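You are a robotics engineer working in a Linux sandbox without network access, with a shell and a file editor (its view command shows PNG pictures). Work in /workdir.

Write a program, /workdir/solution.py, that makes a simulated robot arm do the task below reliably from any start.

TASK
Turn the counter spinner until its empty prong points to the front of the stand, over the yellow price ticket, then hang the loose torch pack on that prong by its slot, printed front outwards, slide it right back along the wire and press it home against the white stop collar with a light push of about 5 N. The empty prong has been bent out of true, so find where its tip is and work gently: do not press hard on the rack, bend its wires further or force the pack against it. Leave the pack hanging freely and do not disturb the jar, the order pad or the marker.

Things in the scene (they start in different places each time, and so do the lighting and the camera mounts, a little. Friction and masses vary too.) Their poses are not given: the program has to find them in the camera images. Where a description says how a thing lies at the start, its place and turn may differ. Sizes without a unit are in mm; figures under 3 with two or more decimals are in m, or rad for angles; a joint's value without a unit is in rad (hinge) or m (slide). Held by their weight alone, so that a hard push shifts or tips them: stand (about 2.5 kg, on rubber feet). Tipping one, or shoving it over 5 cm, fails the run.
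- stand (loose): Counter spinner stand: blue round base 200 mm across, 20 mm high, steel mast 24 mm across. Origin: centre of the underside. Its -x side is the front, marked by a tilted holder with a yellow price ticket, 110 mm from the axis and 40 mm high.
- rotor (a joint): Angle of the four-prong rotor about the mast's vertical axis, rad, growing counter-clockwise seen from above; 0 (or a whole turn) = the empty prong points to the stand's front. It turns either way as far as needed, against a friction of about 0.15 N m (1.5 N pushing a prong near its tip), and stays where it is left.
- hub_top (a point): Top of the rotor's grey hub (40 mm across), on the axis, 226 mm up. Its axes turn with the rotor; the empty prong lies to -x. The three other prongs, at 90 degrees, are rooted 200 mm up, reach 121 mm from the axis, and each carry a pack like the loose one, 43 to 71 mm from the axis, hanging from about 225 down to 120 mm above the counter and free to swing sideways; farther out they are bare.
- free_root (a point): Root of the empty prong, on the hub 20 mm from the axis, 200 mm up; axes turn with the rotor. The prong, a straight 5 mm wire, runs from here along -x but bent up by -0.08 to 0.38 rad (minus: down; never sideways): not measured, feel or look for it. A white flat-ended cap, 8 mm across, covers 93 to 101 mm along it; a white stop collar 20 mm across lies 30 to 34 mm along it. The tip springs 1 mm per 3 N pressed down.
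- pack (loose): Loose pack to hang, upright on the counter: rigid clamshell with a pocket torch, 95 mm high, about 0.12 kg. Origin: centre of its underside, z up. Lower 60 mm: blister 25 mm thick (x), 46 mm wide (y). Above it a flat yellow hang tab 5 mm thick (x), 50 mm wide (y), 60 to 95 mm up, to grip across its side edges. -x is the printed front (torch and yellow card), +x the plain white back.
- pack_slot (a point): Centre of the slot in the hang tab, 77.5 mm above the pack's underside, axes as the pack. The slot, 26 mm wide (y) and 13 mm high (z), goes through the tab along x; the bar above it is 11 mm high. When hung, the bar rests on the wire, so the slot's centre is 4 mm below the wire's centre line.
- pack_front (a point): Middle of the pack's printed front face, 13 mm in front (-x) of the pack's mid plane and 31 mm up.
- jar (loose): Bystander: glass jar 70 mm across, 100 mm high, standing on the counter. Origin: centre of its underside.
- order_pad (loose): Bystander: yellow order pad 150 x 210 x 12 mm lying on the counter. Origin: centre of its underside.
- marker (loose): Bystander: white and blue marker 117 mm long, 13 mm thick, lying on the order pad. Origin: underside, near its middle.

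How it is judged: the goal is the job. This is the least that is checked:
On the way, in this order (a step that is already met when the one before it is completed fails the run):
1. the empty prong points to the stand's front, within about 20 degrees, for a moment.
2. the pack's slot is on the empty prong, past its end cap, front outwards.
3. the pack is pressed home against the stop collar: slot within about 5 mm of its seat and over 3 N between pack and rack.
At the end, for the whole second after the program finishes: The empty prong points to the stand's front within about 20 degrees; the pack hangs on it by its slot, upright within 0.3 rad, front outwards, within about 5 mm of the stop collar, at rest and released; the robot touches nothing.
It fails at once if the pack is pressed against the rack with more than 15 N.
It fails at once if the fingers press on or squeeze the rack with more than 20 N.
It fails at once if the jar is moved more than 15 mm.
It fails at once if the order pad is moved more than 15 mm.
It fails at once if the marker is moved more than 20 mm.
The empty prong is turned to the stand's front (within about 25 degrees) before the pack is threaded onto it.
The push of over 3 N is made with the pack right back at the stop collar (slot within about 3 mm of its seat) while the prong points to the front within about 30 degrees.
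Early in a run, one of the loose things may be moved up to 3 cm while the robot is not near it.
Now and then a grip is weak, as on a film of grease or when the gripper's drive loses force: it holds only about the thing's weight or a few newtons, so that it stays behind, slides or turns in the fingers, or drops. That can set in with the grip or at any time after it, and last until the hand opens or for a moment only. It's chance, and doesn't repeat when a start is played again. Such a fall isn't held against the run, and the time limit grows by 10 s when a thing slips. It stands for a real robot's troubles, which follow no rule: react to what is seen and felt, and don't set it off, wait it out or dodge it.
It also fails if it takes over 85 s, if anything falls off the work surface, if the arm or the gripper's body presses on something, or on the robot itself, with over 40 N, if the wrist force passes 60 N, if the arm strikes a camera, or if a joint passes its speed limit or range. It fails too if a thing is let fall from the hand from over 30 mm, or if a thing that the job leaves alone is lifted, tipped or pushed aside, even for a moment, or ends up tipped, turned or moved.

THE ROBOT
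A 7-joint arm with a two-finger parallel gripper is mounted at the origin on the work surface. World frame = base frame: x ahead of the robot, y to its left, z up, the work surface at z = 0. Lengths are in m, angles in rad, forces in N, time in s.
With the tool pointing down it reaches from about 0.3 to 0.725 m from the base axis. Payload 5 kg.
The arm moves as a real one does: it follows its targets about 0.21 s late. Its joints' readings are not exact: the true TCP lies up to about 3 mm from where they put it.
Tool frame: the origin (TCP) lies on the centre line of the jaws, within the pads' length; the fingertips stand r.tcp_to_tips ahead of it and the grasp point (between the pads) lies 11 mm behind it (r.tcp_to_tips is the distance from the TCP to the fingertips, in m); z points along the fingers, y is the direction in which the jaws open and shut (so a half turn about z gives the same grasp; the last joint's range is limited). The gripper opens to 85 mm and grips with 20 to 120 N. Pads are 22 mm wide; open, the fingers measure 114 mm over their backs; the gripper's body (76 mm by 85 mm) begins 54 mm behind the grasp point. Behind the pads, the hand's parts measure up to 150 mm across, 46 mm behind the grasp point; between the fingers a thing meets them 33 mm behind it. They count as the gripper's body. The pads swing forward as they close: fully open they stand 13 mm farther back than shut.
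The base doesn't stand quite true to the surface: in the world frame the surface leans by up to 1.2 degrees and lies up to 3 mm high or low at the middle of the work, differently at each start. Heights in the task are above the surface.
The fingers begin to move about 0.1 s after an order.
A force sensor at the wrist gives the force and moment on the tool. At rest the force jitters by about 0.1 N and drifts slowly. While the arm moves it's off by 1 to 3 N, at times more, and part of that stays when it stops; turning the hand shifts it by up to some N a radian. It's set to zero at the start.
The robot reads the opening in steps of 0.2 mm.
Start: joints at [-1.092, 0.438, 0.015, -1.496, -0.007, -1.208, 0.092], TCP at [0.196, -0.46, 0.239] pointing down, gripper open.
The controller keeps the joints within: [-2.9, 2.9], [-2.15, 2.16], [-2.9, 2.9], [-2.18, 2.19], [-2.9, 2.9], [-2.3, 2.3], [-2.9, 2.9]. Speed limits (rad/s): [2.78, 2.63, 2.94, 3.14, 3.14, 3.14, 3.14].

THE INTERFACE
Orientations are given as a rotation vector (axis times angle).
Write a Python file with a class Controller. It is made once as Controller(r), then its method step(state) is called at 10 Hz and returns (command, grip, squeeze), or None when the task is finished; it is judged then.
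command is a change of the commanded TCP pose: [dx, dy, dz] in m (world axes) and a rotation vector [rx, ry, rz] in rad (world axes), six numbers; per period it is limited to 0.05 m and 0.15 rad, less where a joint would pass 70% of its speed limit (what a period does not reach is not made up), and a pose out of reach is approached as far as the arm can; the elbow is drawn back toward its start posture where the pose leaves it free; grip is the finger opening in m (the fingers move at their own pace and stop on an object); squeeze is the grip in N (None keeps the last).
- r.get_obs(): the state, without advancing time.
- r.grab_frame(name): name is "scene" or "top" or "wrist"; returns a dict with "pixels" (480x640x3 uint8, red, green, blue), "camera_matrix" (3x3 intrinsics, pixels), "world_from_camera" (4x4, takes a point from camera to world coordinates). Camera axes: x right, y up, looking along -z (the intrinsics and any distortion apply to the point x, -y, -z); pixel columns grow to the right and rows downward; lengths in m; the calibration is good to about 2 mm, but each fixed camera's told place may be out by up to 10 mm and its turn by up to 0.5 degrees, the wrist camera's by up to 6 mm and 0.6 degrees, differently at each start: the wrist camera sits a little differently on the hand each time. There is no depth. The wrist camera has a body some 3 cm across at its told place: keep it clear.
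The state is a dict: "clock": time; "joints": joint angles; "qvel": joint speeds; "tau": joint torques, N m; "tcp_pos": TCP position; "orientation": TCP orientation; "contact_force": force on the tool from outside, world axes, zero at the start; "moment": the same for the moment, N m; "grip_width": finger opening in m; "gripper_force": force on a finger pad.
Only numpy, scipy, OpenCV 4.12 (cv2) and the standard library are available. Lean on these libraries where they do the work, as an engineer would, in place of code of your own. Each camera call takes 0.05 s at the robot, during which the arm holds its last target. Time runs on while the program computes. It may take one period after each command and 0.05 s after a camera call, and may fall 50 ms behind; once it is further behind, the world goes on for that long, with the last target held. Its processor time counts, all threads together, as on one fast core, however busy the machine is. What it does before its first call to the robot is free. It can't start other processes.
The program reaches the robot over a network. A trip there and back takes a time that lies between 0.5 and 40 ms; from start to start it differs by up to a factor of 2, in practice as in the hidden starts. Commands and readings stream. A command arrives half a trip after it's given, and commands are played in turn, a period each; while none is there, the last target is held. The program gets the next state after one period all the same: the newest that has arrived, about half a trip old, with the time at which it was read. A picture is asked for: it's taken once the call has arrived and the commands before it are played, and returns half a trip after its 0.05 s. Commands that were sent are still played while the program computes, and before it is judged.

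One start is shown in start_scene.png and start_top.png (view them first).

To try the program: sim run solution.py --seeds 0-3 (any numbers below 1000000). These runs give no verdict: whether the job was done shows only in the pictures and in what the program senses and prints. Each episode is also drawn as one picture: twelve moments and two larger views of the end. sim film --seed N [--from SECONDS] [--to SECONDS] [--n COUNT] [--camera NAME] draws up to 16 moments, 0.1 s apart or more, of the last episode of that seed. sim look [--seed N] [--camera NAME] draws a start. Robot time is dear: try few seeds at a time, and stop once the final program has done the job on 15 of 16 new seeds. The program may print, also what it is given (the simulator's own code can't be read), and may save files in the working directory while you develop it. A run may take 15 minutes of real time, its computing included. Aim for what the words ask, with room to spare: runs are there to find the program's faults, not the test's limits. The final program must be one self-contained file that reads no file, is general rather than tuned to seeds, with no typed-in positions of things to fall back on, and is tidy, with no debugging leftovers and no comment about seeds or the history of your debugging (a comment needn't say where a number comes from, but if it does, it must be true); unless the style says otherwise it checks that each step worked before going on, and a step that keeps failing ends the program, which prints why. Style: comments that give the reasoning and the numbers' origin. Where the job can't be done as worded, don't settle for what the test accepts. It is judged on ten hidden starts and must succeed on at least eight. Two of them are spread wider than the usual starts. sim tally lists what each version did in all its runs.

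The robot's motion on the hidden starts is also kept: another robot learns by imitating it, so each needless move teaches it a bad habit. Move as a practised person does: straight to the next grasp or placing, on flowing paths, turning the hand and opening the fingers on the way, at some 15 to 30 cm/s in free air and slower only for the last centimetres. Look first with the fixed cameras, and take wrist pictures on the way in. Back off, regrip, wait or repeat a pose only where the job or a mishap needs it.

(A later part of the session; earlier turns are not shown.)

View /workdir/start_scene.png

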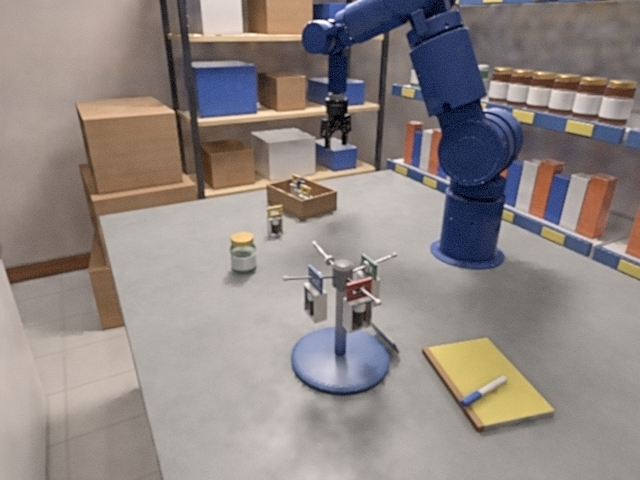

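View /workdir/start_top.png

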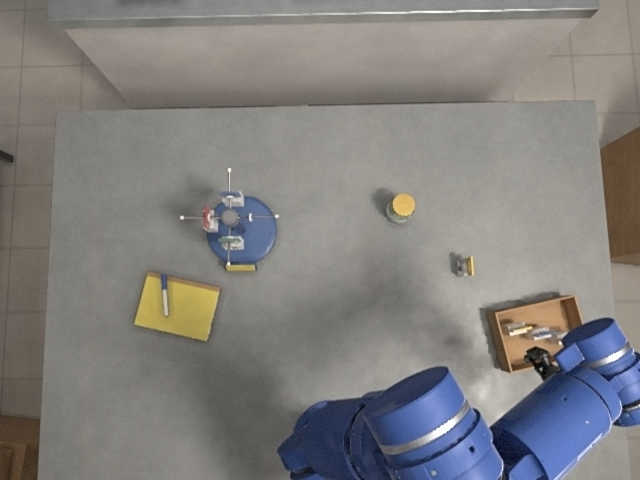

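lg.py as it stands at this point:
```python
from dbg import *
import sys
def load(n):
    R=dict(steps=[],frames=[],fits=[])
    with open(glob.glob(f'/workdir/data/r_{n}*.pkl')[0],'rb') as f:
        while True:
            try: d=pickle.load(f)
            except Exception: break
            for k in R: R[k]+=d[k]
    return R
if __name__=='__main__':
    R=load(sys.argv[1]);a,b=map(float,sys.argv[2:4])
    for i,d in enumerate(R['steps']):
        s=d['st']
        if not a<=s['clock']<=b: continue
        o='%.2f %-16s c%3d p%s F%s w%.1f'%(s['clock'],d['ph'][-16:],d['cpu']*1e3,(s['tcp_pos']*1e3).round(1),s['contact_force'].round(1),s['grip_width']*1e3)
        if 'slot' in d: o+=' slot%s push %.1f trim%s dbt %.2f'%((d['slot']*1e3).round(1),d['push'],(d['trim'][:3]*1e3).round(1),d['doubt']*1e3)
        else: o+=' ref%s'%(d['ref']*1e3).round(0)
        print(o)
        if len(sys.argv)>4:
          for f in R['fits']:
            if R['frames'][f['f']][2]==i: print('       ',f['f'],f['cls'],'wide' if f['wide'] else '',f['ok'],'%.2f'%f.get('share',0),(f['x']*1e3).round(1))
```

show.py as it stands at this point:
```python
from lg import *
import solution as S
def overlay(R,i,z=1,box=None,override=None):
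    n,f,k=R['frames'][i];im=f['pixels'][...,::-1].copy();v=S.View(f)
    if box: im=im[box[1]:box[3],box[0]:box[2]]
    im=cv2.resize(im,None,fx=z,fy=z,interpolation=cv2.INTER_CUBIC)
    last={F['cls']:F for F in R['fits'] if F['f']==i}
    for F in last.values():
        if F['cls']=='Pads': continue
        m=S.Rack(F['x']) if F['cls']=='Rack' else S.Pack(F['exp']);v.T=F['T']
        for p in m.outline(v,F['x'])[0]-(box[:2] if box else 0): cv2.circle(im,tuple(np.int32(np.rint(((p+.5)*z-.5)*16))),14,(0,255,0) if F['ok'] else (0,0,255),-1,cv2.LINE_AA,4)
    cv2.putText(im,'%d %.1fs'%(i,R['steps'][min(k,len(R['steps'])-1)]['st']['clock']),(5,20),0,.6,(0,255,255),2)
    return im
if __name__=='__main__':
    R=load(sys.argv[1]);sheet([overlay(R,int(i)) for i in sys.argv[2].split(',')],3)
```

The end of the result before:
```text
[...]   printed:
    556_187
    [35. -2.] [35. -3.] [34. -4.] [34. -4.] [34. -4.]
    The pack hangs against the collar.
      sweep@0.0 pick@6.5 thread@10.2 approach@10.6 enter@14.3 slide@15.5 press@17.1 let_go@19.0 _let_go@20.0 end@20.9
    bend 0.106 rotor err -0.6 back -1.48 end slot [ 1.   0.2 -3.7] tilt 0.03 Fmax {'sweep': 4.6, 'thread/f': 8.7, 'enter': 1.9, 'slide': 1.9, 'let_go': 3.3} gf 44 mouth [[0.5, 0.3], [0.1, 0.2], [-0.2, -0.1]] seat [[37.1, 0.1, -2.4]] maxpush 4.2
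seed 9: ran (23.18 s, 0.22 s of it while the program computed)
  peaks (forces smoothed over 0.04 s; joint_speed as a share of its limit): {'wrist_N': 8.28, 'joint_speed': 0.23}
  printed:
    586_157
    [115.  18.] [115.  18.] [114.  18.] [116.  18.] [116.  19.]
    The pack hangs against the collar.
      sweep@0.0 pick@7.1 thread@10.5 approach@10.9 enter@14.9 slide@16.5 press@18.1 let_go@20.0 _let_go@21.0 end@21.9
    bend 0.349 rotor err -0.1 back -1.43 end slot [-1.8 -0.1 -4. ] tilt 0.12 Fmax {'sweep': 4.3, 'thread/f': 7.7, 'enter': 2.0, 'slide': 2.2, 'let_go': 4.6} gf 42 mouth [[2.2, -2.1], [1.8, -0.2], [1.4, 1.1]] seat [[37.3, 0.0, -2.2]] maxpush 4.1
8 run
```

```bash
cd /workdir; export OPENBLAS_NUM_THREADS=1; python3 lg.py 610 4.8 7.5 f| cut -c1-150 | grep -v "c  [0-9] "; python3 lg.py 559 4.8 7.8 f| cut -c1-150 | grep -v "c  [0-9] ";  python3 lg.py 463 19 21.3 | cut -c1-150; python3 lg.py 586 13.8 17 | cut -c1-150; python3 - <<'E'
from show import *
ims=[]
for n,t in(('610',6.2),('610',7),('559',6.5),('559',7.2),('559',14.5),('559',15.3)):
    R=load(n);i=min(range(len(R['frames'])),key=lambda i:abs(R['steps'][R['frames'][i][2]]['st']['clock']-t));ims.append(overlay(R,i))
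sheet(ims,3)
E
```

View /workdir/pics/a.png

```text
5.60 ep/wait_for/hold c229 p[585.  145.7 245.2] F[-0.3 -0.1 -0.4] w0.0 ref[586. 138. 316.  70.   0.   0.]
        8 Rack wide False 0.49 [ 603.7   50.   195.7 3178.8  103.   150.   123.9  141.2]
5.87 ep/wait_for/hold c578 p[585.7 145.1 290.2] F[-0.5  0.4 -0.2] w0.0 ref[586. 138. 316.  70.   0.   0.]
        9 Rack wide False 0.39 [ 603.7   50.   195.7 3178.8  103.   150.   123.9  141.2]
        9 Rack wide False 0.36 [ 603.7   50.   195.7 3178.8  103.   150.   123.9  141.2]
6.22 ep/wait_for/hold c361 p[585.9 139.4 312.8] F[-0.7 -0.3 -0.1] w0.0 ref[586. 138. 316.  70.   0.   0.]
        10 Rack wide False 0.35 [ 603.7   50.   195.7 3178.8  103.   150.   123.9  141.2]
        10 Rack wide False 0.49 [ 603.7   50.   195.7 3178.8  103.   150.   123.9  141.2]
6.57 ep/wait_for/hold c315 p[585.6 140.9 315.4] F[-0.4  0.4 -0.1] w0.0 ref[586. 138. 316.  70.   0.   0.]
        11 Rack wide False 0.39 [ 603.7   50.   195.7 3178.8  103.   150.   123.9  141.2]
        11 Rack wide False 0.55 [ 603.7   50.   195.7 3178.8  103.   150.   123.9  141.2]
6.83 ep/wait_for/hold c347 p[586.5 135.9 317.2] F[-0.7 -0.1 -0.4] w0.0 ref[586. 138. 316.  70.   0.   0.]
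        12 Rack wide False 0.36 [ 603.7   50.   195.7 3178.8  103.   150.   123.9  141.2]
        12 Rack wide False 0.49 [ 603.7   50.   195.7 3178.8  103.   150.   123.9  141.2]
7.10 ep/wait_for/hold c560 p[586.1 137.3 318.3] F[-0.3 -0.1 -0.3] w0.0 ref[586. 138. 316.  70.   0.   0.]
        13 Rack wide False 0.35 [ 603.7   50.   195.7 3178.8  103.   150.   123.9  141.2]
        13 Rack wide False 0.46 [ 603.7   50.   195.7 3178.8  103.   150.   123.9  141.2]
5.75 ep/wait_for/hold c542 p[540.2  11.1 254.9] F[-1.6 -0.   0.3] w0.0 ref[541.  27. 322. 193.   0.   0.]
        8 Rack wide False 0.30 [ 559.9  114.6  201.7 3091.7  220.4  224.6  150.   150. ]
        8 Rack wide False 0.32 [ 559.9  114.6  201.7 3091.7  220.4  224.6  150.   150. ]
        8 Pack  True 0.93 [ -6.   -6.6   1.4 -14.9  -9.  -24.4]
6.08 ep/wait_for/hold c322 p[539.8  17.4 300.5] F[-1.5 -0.5  0.9] w0.0 ref[541.  27. 322. 193.   0.   0.]
        9 Rack wide False 0.19 [ 559.9  114.6  201.7 3091.7  220.4  224.6  150.   150. ]
        9 Rack wide False 0.44 [ 559.9  114.6  201.7 3091.7  220.4  224.6  150.   150. ]
6.34 ep/wait_for/hold c242 p[541.5  25.9 318.9] F[-1.   0.1  0.3] w0.0 ref[541.  27. 322. 193.   0.   0.]
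        10 Rack wide False 0.21 [ 559.9  114.6  201.7 3091.7  220.4  224.6  150.   150. ]
        10 Rack wide False 0.43 [ 559.9  114.6  201.7 3091.7  220.4  224.6  150.   150. ]
6.61 ep/wait_for/hold c293 p[541.1  29.5 321.5] F[-0.9 -0.4 -0.2] w0.0 ref[541.  27. 322. 193.   0.   0.]
        11 Rack wide False 0.26 [ 559.9  114.6  201.7 3091.7  220.4  224.6  150.   150. ]
        11 Rack wide False 0.49 [ 559.9  114.6  201.7 3091.7  220.4  224.6  150.   150. ]
6.95 ep/wait_for/hold c260 p[541.   26.6 323.4] F[-0.9 -0.1  0.2] w0.0 ref[541.  27. 322. 193.   0.   0.]
        12 Rack wide False 0.26 [ 559.9  114.6  201.7 3091.7  220.4  224.6  150.   150. ]
        12 Rack wide False 0.43 [ 559.9  114.6  201.7 3091.7  220.4  224.6  150.   150. ]
7.28 ep/wait_for/hold c411 p[541.1  25.9 324. ] F[-0.9 -0.3  0.3] w0.0 ref[541.  27. 322. 193.   0.   0.]
        13 Rack wide False 0.26 [ 559.9  114.6  201.7 3091.7  220.4  224.6  150.   150. ]
        13 Rack wide False 0.45 [ 559.9  114.6  201.7 3091.7  220.4  224.6  150.   150. ]
19.00 ead/slide/follow c 14 p[410.2 191.6 191.7] F[-0.3 -0.3 -1.2] w49.2 slot[55.2  0.5 -1.9] push 0.3 trim[ 0.1 -0.2 -0.3] dbt 0.43
19.10 ead/slide/follow c  5 p[414.5 191.3 191.3] F[-0.1 -0.5 -1.2] w49.2 slot[50.8  0.1 -1.8] push 0.1 trim[ 0.1 -0.2 -0.3] dbt 0.43
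19.20 ead/slide/follow c  5 p[418.7 191.2 190.8] F[-0.2  0.1 -0.9] w49.2 slot[46.7 -0.4 -1.9] push 0.3 trim[ 0.1 -0.4 -0.3] dbt 0.43
19.30 press/arrive     c  2 p[422.  190.4 190.3] F[ 0.3 -0.6 -1. ] w49.2 slot[43.3 -0.1 -2.1] push -0.4 trim[ 0.1 -0.4 -0.3] dbt 0.43
19.40 press/arrive     c  1 p[424.1 189.7 189.9] F[-0.1 -0.5 -0.7] w49.2 slot[41.1  0.3 -2.3] push 0.0 trim[ 0.3 -0.2 -0.3] dbt 0.43
19.50 press            c  7 p[425.6 189.  189.9] F[-0.  -0.7 -1. ] w49.2 slot[39.5  0.8 -2.1] push -0.1 trim[ 0.3 -0.  -0.4] dbt 0.43
19.60 press            c  5 p[426.6 188.9 190. ] F[ 0.1 -0.4 -0.8] w49.2 slot[38.5  0.7 -2. ] push -0.2 trim[ 0.3  0.1 -0.5] dbt 0.43
19.70 press            c  5 p[427.3 188.8 189.9] F[ 0.1 -0.3 -0.8] w49.2 slot[37.8  0.6 -1.9] push -0.1 trim[ 0.3  0.2 -0.6] dbt 0.43
19.80 press            c  4 p[427.7 188.5 189.9] F[-1.4  0.4 -0.4] w49.2 slot[37.3  0.9 -1.9] push 1.5 trim[ 0.3  0.4 -0.6] dbt 0.43
19.90 press            c  5 p[427.8 188.  189.7] F[-4.4  1.   0. ] w49.2 slot[37.2  1.4 -2.1] push 4.6 trim[ 0.4  0.8 -0.6] dbt 0.43
20.00 press            c  5 p[427.9 187.6 189.5] F[-7.   1.9  0.7] w49.2 slot[37.   1.7 -2.2] push 7.3 trim[ 0.5  1.3 -0.6] dbt 0.43
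20.10 press            c  9 p[428.  187.2 189.4] F[-9.   1.5  0.3] w49.2 slot[36.8  2.1 -2.3] push 9.2 trim[ 0.5  1.7 -0.6] dbt 0.43
20.20 press            c  7 p[428.1 187.1 189.4] F[-9.2  1.8  1. ] w49.2 slot[36.7  2.2 -2.4] push 9.5 trim[ 0.6  2.2 -0.5] dbt 0.43
20.30 press            c 10 p[428.1 187.1 189.4] F[-9.8  2.   1.2] w49.2 slot[36.6  2.2 -2.4] push 10.1 trim[ 0.7  2.7 -0.5] dbt 0.43
20.40 press            c  7 p[428.2 187.  189.4] F[-9.7  2.3  0.9] w49.2 slot[36.6  2.3 -2.3] push 10.0 trim[ 0.8  3.2 -0.5] dbt 0.43
20.50 press            c  9 p[428.1 187.2 189.4] F[-8.8  1.1 -0. ] w49.2 slot[36.7  2.1 -2.3] push 8.9 trim[ 0.8  3.6 -0.5] dbt 0.43
20.60 _let_go/let_go   c  9 p[428.  187.4 189.5] F[-8.  -0.5 -0.6] w49.2 ref[ 427.  190.  190. -156.   48.    1.]
20.70 _let_go/let_go   c  2 p[427.9 187.6 189.5] F[-7.4 -1.4 -0.9] w49.2 ref[ 427.  190.  190. -156.   48.    1.]
20.80 go/let_go/follow c  1 p[428.5 188.  189.9] F[-0.1 -0.6  0.2] w59.7 ref[ 427.  190.  205. -156.   48.    1.]
20.90 go/let_go/follow c  1 p[428.3 189.6 190.1] F[-0.1 -0.6  0.1] w64.0 ref[ 427.  190.  220. -156.   48.    1.]
21.00 go/let_go/follow c  1 p[428.1 191.4 190.4] F[-0.2 -0.7  0.1] w64.0 ref[ 427.  190.  235. -156.   48.    1.]
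21.10 go/let_go/follow c  3 p[428.1 192.8 191.9] F[ 0.2 -0.2  0.2] w64.0 ref[ 427.  190.  250. -156.   48.    1.]
21.20 go/let_go/arrive c  3 p[426.6 192.7 197.3] F[ 0.2 -0.7  0.2] w64.0 ref[ 427.  190.  250. -156.   48.    1.]
21.30 go/let_go/arrive c  2 p[426.6 192.8 209.2] F[ 0.5 -0.1  0.2] w64.0 ref[ 427.  190.  250. -156.   48.    1.]
13.85 /approach/follow c 12 p[406.  131.7 246.3] F[-0.   0.5 -2.1] w49.2 slot[154.4  25.9   4.9] push -0.8 trim[0.3 0.2 0.1] dbt 1.73
13.95 /approach/follow c134 p[406.9 139.  243.9] F[-0.4  0.3 -1.5] w49.2 slot[151.7  19.    3.9] push -0.2 trim[0.3 0.2 0. ] dbt 1.33
14.12 /approach/follow c  7 p[409.9 148.9 241.1] F[-0.4  0.9 -1.5] w49.2 slot[146.9   9.5   2.8] push -0.3 trim[ 0.2  0.2 -0.1] dbt 1.33
14.22 /approach/follow c144 p[412.  153.  239.6] F[-0.7  0.2 -1.8] w49.2 slot[143.9   5.9   2.8] push 0.0 trim[ 0.1  0.2 -0.2] dbt 1.06
14.38 /approach/follow c  7 p[416.8 158.6 236.4] F[-0.1  0.2 -2.1] w49.2 slot[137.7   1.    1.8] push -0.7 trim[ 0.1  0.2 -0.2] dbt 1.06
14.48 /approach/follow c147 p[419.7 160.5 234.7] F[-0.6  0.6 -1.8] w49.2 slot[134.3  -0.7   1.5] push -0.1 trim[ 0.3  0.  -0.3] dbt 0.92
14.65 ch/wait_for/hold c  4 p[427.  162.3 231.5] F[-0.1  0.2 -1.6] w49.2 slot[126.3  -1.5   1.1] push -0.5 trim[ 0.3 -0.3 -0.3] dbt 0.92
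14.75 ch/wait_for/hold c141 p[430.1 162.9 229.7] F[-0.4  0.1 -1.8] w49.2 slot[122.3  -2.    1.6] push -0.3 trim[ 0.5 -0.6 -0.3] dbt 0.54
14.91 thread/enter     c  6 p[434.8 163.2 227.8] F[-0.1  0.4 -1.6] w49.2 slot[117.3  -1.7   1.4] push -0.2 trim[ 0.5 -0.8 -0.3] dbt 0.54
15.01 thread/enter     c149 p[437.  162.6 227.1] F[-0.1  0.6 -1.7] w49.2 slot[115.1  -0.8   1.5] push -0.1 trim[ 0.6 -0.8 -0.4] dbt 0.44
15.18 thread/enter     c  6 p[439.7 162.3 226.2] F[ 0.1  0.2 -1.6] w49.2 slot[112.4  -0.2   1.7] push -0.1 trim[ 0.4 -0.8 -0.5] dbt 0.44
15.28 thread/enter     c159 p[441.  162.5 225.9] F[-0.2  0.3 -1.9] w49.2 slot[111.1  -0.2   1.9] push 0.0 trim[ 0.2 -0.9 -0.7] dbt 0.25
15.44 thread/enter     c  5 p[442.7 162.8 224.9] F[-0.4  0.4 -1.8] w49.2 slot[109.1  -0.2   1.5] push 0.2 trim[-0.  -1.  -0.8] dbt 0.25
15.54 thread/enter     c133 p[443.6 163.  223.8] F[-0.3  0.2 -1.8] w49.2 slot[107.8  -0.3   0.8] push 0.1 trim[-0.1 -1.  -0.9] dbt 0.31
15.71 thread/enter     c  6 p[444.6 163.1 222.7] F[-0.2  0.3 -1.8] w49.2 slot[106.5  -0.2   0.1] push -0.0 trim[-0.1 -1.1 -0.8] dbt 0.31
15.81 thread/enter     c  7 p[445.  163.1 222.5] F[-0.3  0.3 -1.7] w49.2 slot[106.1  -0.2  -0. ] push 0.1 trim[-0.2 -1.2 -0.8] dbt 0.31
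15.91 thread/enter     c  7 p[445.4 163.2 222.4] F[-0.2  0.4 -1.7] w49.2 slot[105.6  -0.2   0. ] push 0.0 trim[-0.3 -1.2 -0.7] dbt 0.31
16.01 thread/enter     c  6 p[445.9 162.5 222.4] F[-0.4  0.2 -1.7] w49.2 slot[105.3   0.5   0.2] push 0.3 trim[-0.4 -1.  -0.8] dbt 0.31
16.11 thread/enter     c  7 p[446.  161.7 221.9] F[-0.4  0.4 -1.8] w49.2 slot[105.2   1.3  -0.3] push 0.2 trim[-0.2 -0.6 -0.7] dbt 0.31
16.21 thread/enter     c  6 p[445.8 161.3 220.8] F[-0.5  0.3 -1.8] w49.2 slot[104.9   1.6  -1.4] push 0.2 trim[ 0.2 -0.2 -0.5] dbt 0.31
16.31 thread/enter     c  7 p[446.3 160.8 219.9] F[-0.6  0.3 -1.9] w49.2 slot[104.3   2.2  -2.1] push 0.4 trim[ 0.8  0.4 -0.1] dbt 0.31
16.41 thread/enter     c  5 p[448.  161.1 220.2] F[-0.4  0.5 -1.7] w49.2 slot[102.7   2.1  -1.2] push 0.2 trim[0.6 0.8 0. ] dbt 0.31
16.51 ead/slide/follow c130 p[449.4 161.6 220.8] F[-0.4  0.2 -1.8] w49.2 slot[101.6   1.8  -0.2] push 0.2 trim[ 0.4  1.1 -0.1] dbt 0.37
16.68 ead/slide/follow c 20 p[450.4 161.9 221.3] F[-0.4  0.2 -2. ] w49.2 slot[100.8   1.6   0.7] push 0.2 trim[ 0.   1.5 -0.2] dbt 0.37
16.77 ead/slide/follow c 18 p[451.1 162.2 221.5] F[-0.6  0.  -1.7] w49.2 slot[100.2   1.4   1.1] push 0.5 trim[-0.3  1.7 -0.3] dbt 0.37
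16.88 ead/slide/follow c160 p[452.7 162.9 221. ] F[-0.3 -0.2 -1.9] w49.2 slot[98.5  1.   1.2] push 0.1 trim[-0.7  1.8 -0.4] dbt 0.41
```

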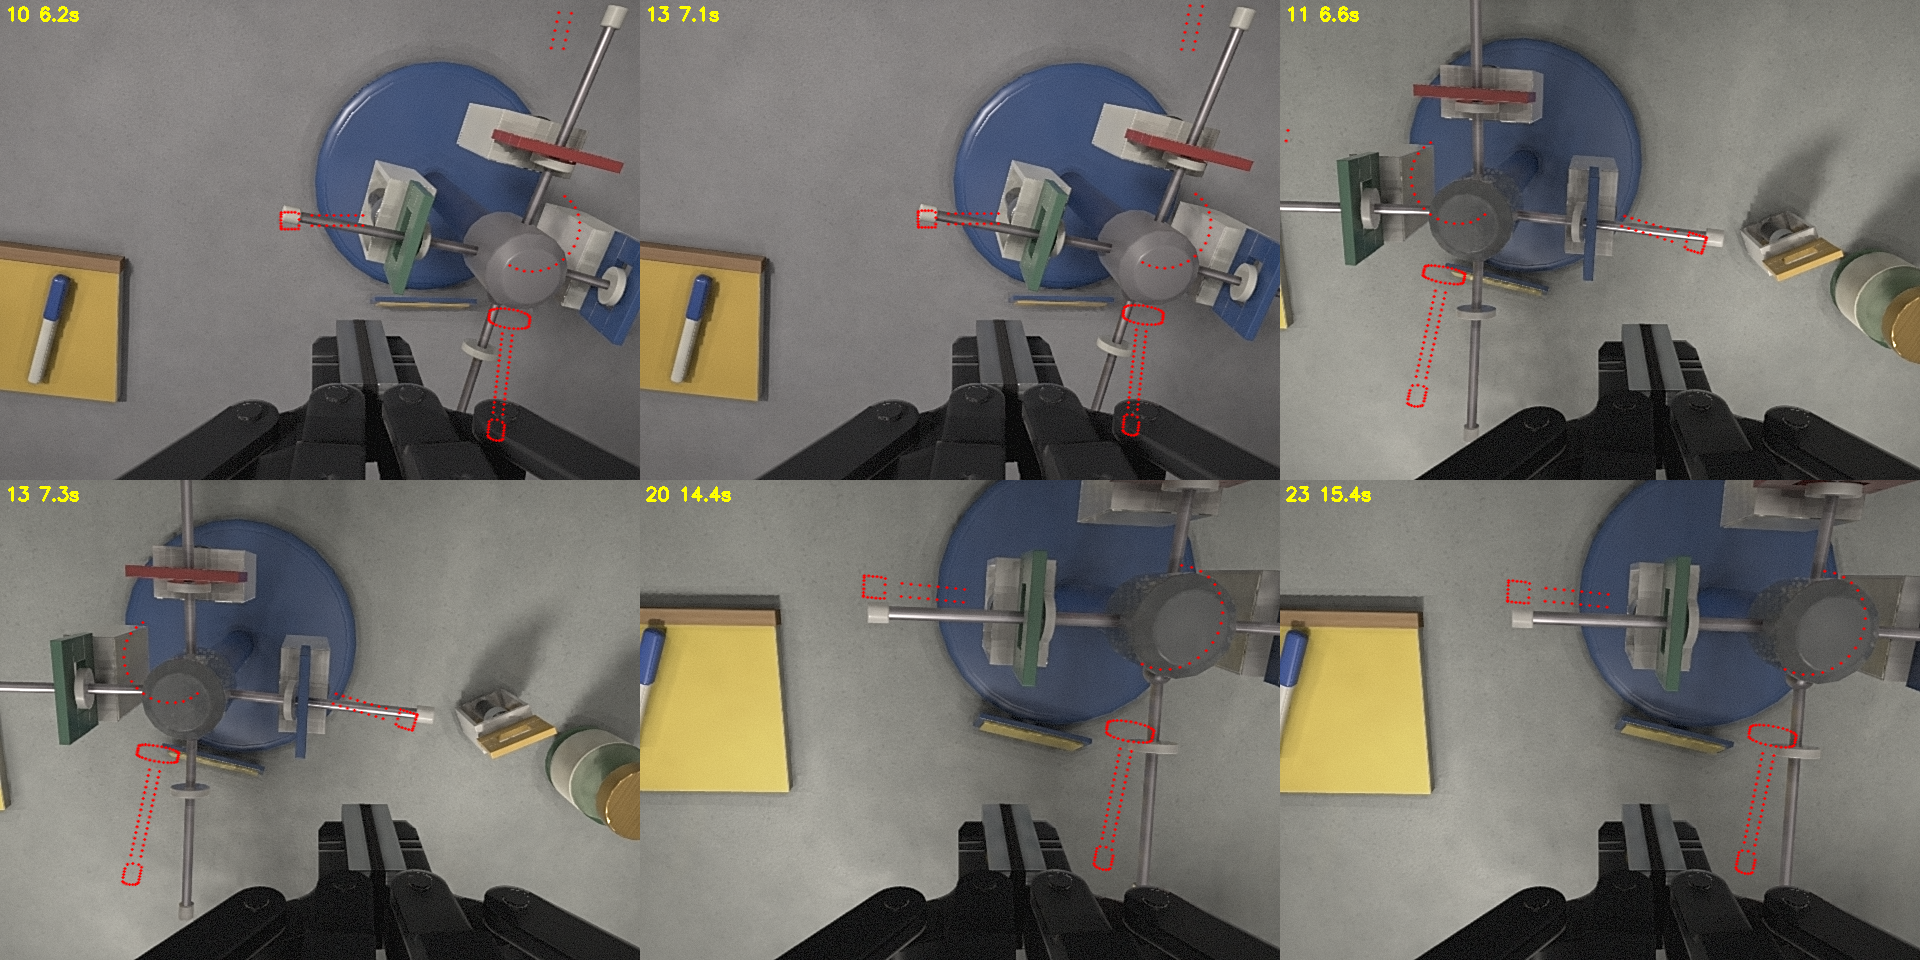

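```bash
cd /workdir; export OPENBLAS_NUM_THREADS=1; python3 lg.py 559 10 14.3 f| cut -c1-150 | tail -45; python3 - <<'E'
from lg import *
R=load('559');p=None
for d in R['steps']:
    if d['front']!=p: p=d['front'];print(d['st']['clock'],p,d['rack'][:4])
E
```

```text
10.07 vey_again/arrive c  2 p[ 220.2 -427.1  288.5] F[-0.8 -0.3  0.8] w0.0 ref[  196.  -459.   290. -1167.     1.    -0.]
10.17 vey_again/arrive c  3 p[ 205.9 -443.   288.6] F[-0.5 -0.5  0.5] w0.0 ref[  196.  -459.   290. -1167.     1.    -0.]
10.27 tor/sweep/follow c460 p[ 198.  -452.1  288.4] F[-0.9 -0.4  0.2] w0.0 ref[  210.  -433.   292. -1106.     1.    -0.]
10.47 tor/sweep/follow c  5 p[ 199.6 -456.8  288.8] F[-0.   0.   0.3] w0.0 ref[  223.  -406.   294. -1045.     1.    -0.]
10.57 tor/sweep/follow c  5 p[ 199.9 -457.1  288.7] F[ 0.2 -0.6  0.1] w0.0 ref[ 236. -379.  295. -985.    1.   -0.]
10.68 tor/sweep/follow c  5 p[ 199.9 -452.1  288.9] F[-0.4 -1.7 -0.3] w0.0 ref[ 250. -352.  297. -924.    1.   -0.]
10.78 tor/sweep/follow c  5 p[ 203.8 -436.6  289.6] F[-0.8 -1.1 -0.7] w0.0 ref[ 263. -325.  299. -863.    1.   -0.]
10.88 tor/sweep/follow c  5 p[ 213.9 -417.3  292.1] F[-0.3 -1.   0.4] w0.0 ref[ 276. -299.  301. -802.    1.   -0.]
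10.97 tor/sweep/follow c  5 p[ 226.5 -393.6  294.7] F[-0.6 -0.8  0.4] w0.0 ref[ 290. -272.  303. -742.    1.   -0.]
11.07 tor/sweep/follow c  4 p[ 240.  -367.8  297. ] F[-0.8  0.2  0.8] w0.0 ref[ 303. -245.  304. -681.    1.   -0.]
11.18 tor/sweep/follow c  4 p[ 253.4 -341.4  299. ] F[ 0.6 -0.6  0.3] w0.0 ref[ 317. -218.  306. -620.    1.   -0.]
11.28 tor/sweep/follow c  5 p[ 266.8 -314.9  300.9] F[-1.1 -1.   0.7] w0.0 ref[ 330. -191.  308. -559.    1.   -0.]
11.38 tor/sweep/follow c  4 p[ 280.2 -288.4  302.7] F[-0.6  0.2 -0.4] w0.0 ref[ 343. -165.  310. -499.    1.   -0.]
11.47 tor/sweep/follow c  5 p[ 293.5 -261.9  304.6] F[-0.6 -0.1  1.2] w0.0 ref[ 357. -138.  312. -438.    1.   -0.]
11.57 tor/sweep/follow c  4 p[ 307.3 -235.6  306.4] F[-0.3 -0.6 -0.1] w0.0 ref[ 370. -111.  313. -377.    1.   -0.]
11.68 tor/sweep/follow c  3 p[ 321.5 -209.5  308.2] F[ 0.1 -0.4  0.1] w0.0 ref[ 383.  -84.  315. -317.    0.   -0.]
11.78 tor/sweep/follow c  3 p[ 336.1 -183.4  310.1] F[-0.1 -0.5  0.7] w0.0 ref[ 397.  -57.  317. -256.    0.   -0.]
11.88 tor/sweep/follow c  3 p[ 350.3 -157.   311.9] F[-0.2  0.1  1.1] w0.0 ref[ 410.  -31.  319. -195.    0.   -0.]
11.97 tor/sweep/follow c  4 p[ 362.6 -129.9  313. ] F[-0.7 -1.3  0.5] w0.0 ref[ 423.   -4.  321. -134.    0.   -0.]
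12.07 tor/sweep/follow c  4 p[ 373.3 -102.7  313.6] F[-1.3 -0.2 -0.1] w0.0 ref[437.  23. 322. -74.   0.  -0.]
12.18 tor/sweep/follow c  6 p[386.4 -76.3 317.7] F[-0.3  0.4  0.4] w0.0 ref[450.  50. 324. -13.   0.  -0.]
12.28 tor/sweep/follow c  5 p[400.2 -49.8 321. ] F[-0.6 -1.   0.4] w0.0 ref[463.  77. 326.  48.   0.  -0.]
12.38 tor/sweep/follow c  2 p[413.6 -23.2 322.9] F[-0.3  0.   0.2] w0.0 ref[477. 103. 328. 109.   0.  -0.]
12.47 tor/sweep/follow c777 p[426.9   3.4 324.5] F[-0.6  0.2 -0.1] w0.0 ref[490. 130. 325. 154.   0.  -0.]
        15 Rack wide True 0.72 [ 544.4  108.3  193.6 3220.3   22.3  150.   150.   150. ]
        15 Pack wide True 0.87 [ -6.3  -6.3   4.9 -10.9  -9.8 -16. ]
12.81 tor/sweep/follow c  3 p[453.5  58.7 325.8] F[-1.4 -0.4 -0.2] w0.0 ref[495. 150. 318. 183.   0.   0.]
12.91 tor/sweep/follow c1770 p[459.   65.3 327.5] F[-1.7 -1.9  0.1] w0.0 ref[486. 158. 302. 183.   0.   0.]
        16 Rack wide False 0.41 [ 544.4  108.3  193.6 3220.3   22.3  150.   150.   150. ]
        16 Rack wide False 0.56 [ 544.4  108.3  193.6 3220.3   22.3  150.   150.   150. ]
13.22 tor/sweep/follow c  1 p[478.9 112.2 323.2] F[-0.8 -0.3 -0.3] w0.0 ref[477. 166. 286. 183.   0.   0.]
13.32 tor/sweep/follow c1702 p[481.8 116.9 323.1] F[-0.7 -1.7  0.1] w0.0 ref[476. 167. 284. 183.   0.   0.]
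        17 Rack wide False 0.53 [ 544.4  108.3  193.6 3220.3   22.3  150.   150.   150. ]
        17 Rack wide False 0.58 [ 544.4  108.3  193.6 3220.3   22.3  150.   150.   150. ]
13.65 ep/wait_for/hold c  2 p[485.3 149.6 308.5] F[-1.  -0.5 -0.3] w0.0 ref[476. 167. 284. 183.   0.   0.]
13.75 ep/wait_for/hold c279 p[487.7 154.8 307.3] F[ 0.1 -0.5  1.1] w0.0 ref[476. 167. 284. 183.   0.   0.]
        18 Rack wide False 0.22 [ 544.4  108.3  193.6 3220.3   22.3  150.   150.   150. ]
        18 Rack wide False 0.49 [ 544.4  108.3  193.6 3220.3   22.3  150.   150.   150. ]
13.92 ep/wait_for/hold c  1 p[480.8 162.5 295. ] F[-1.5 -0.2 -0.6] w0.0 ref[476. 167. 284. 183.   0.   0.]
14.02 ep/wait_for/hold c352 p[478.6 162.9 290. ] F[-0.7 -0.6 -0.2] w0.0 ref[476. 167. 284. 183.   0.   0.]
        19 Rack wide False 0.21 [ 544.4  108.3  193.6 3220.3   22.3  150.   150.   150. ]
        19 Rack wide False 0.49 [ 544.4  108.3  193.6 3220.3   22.3  150.   150.   150. ]
0.0 3.07177948351002 [0.559  0.109  0.2    2.2515]
4.15 3.0916760685185714 [0.5599 0.1146 0.2017 2.2714]
10.2667 3.07177948351002 [0.541  0.1    0.2    3.2812]
22.4083 3.064490049690357 [0.5422 0.105  0.201  3.2739]
```

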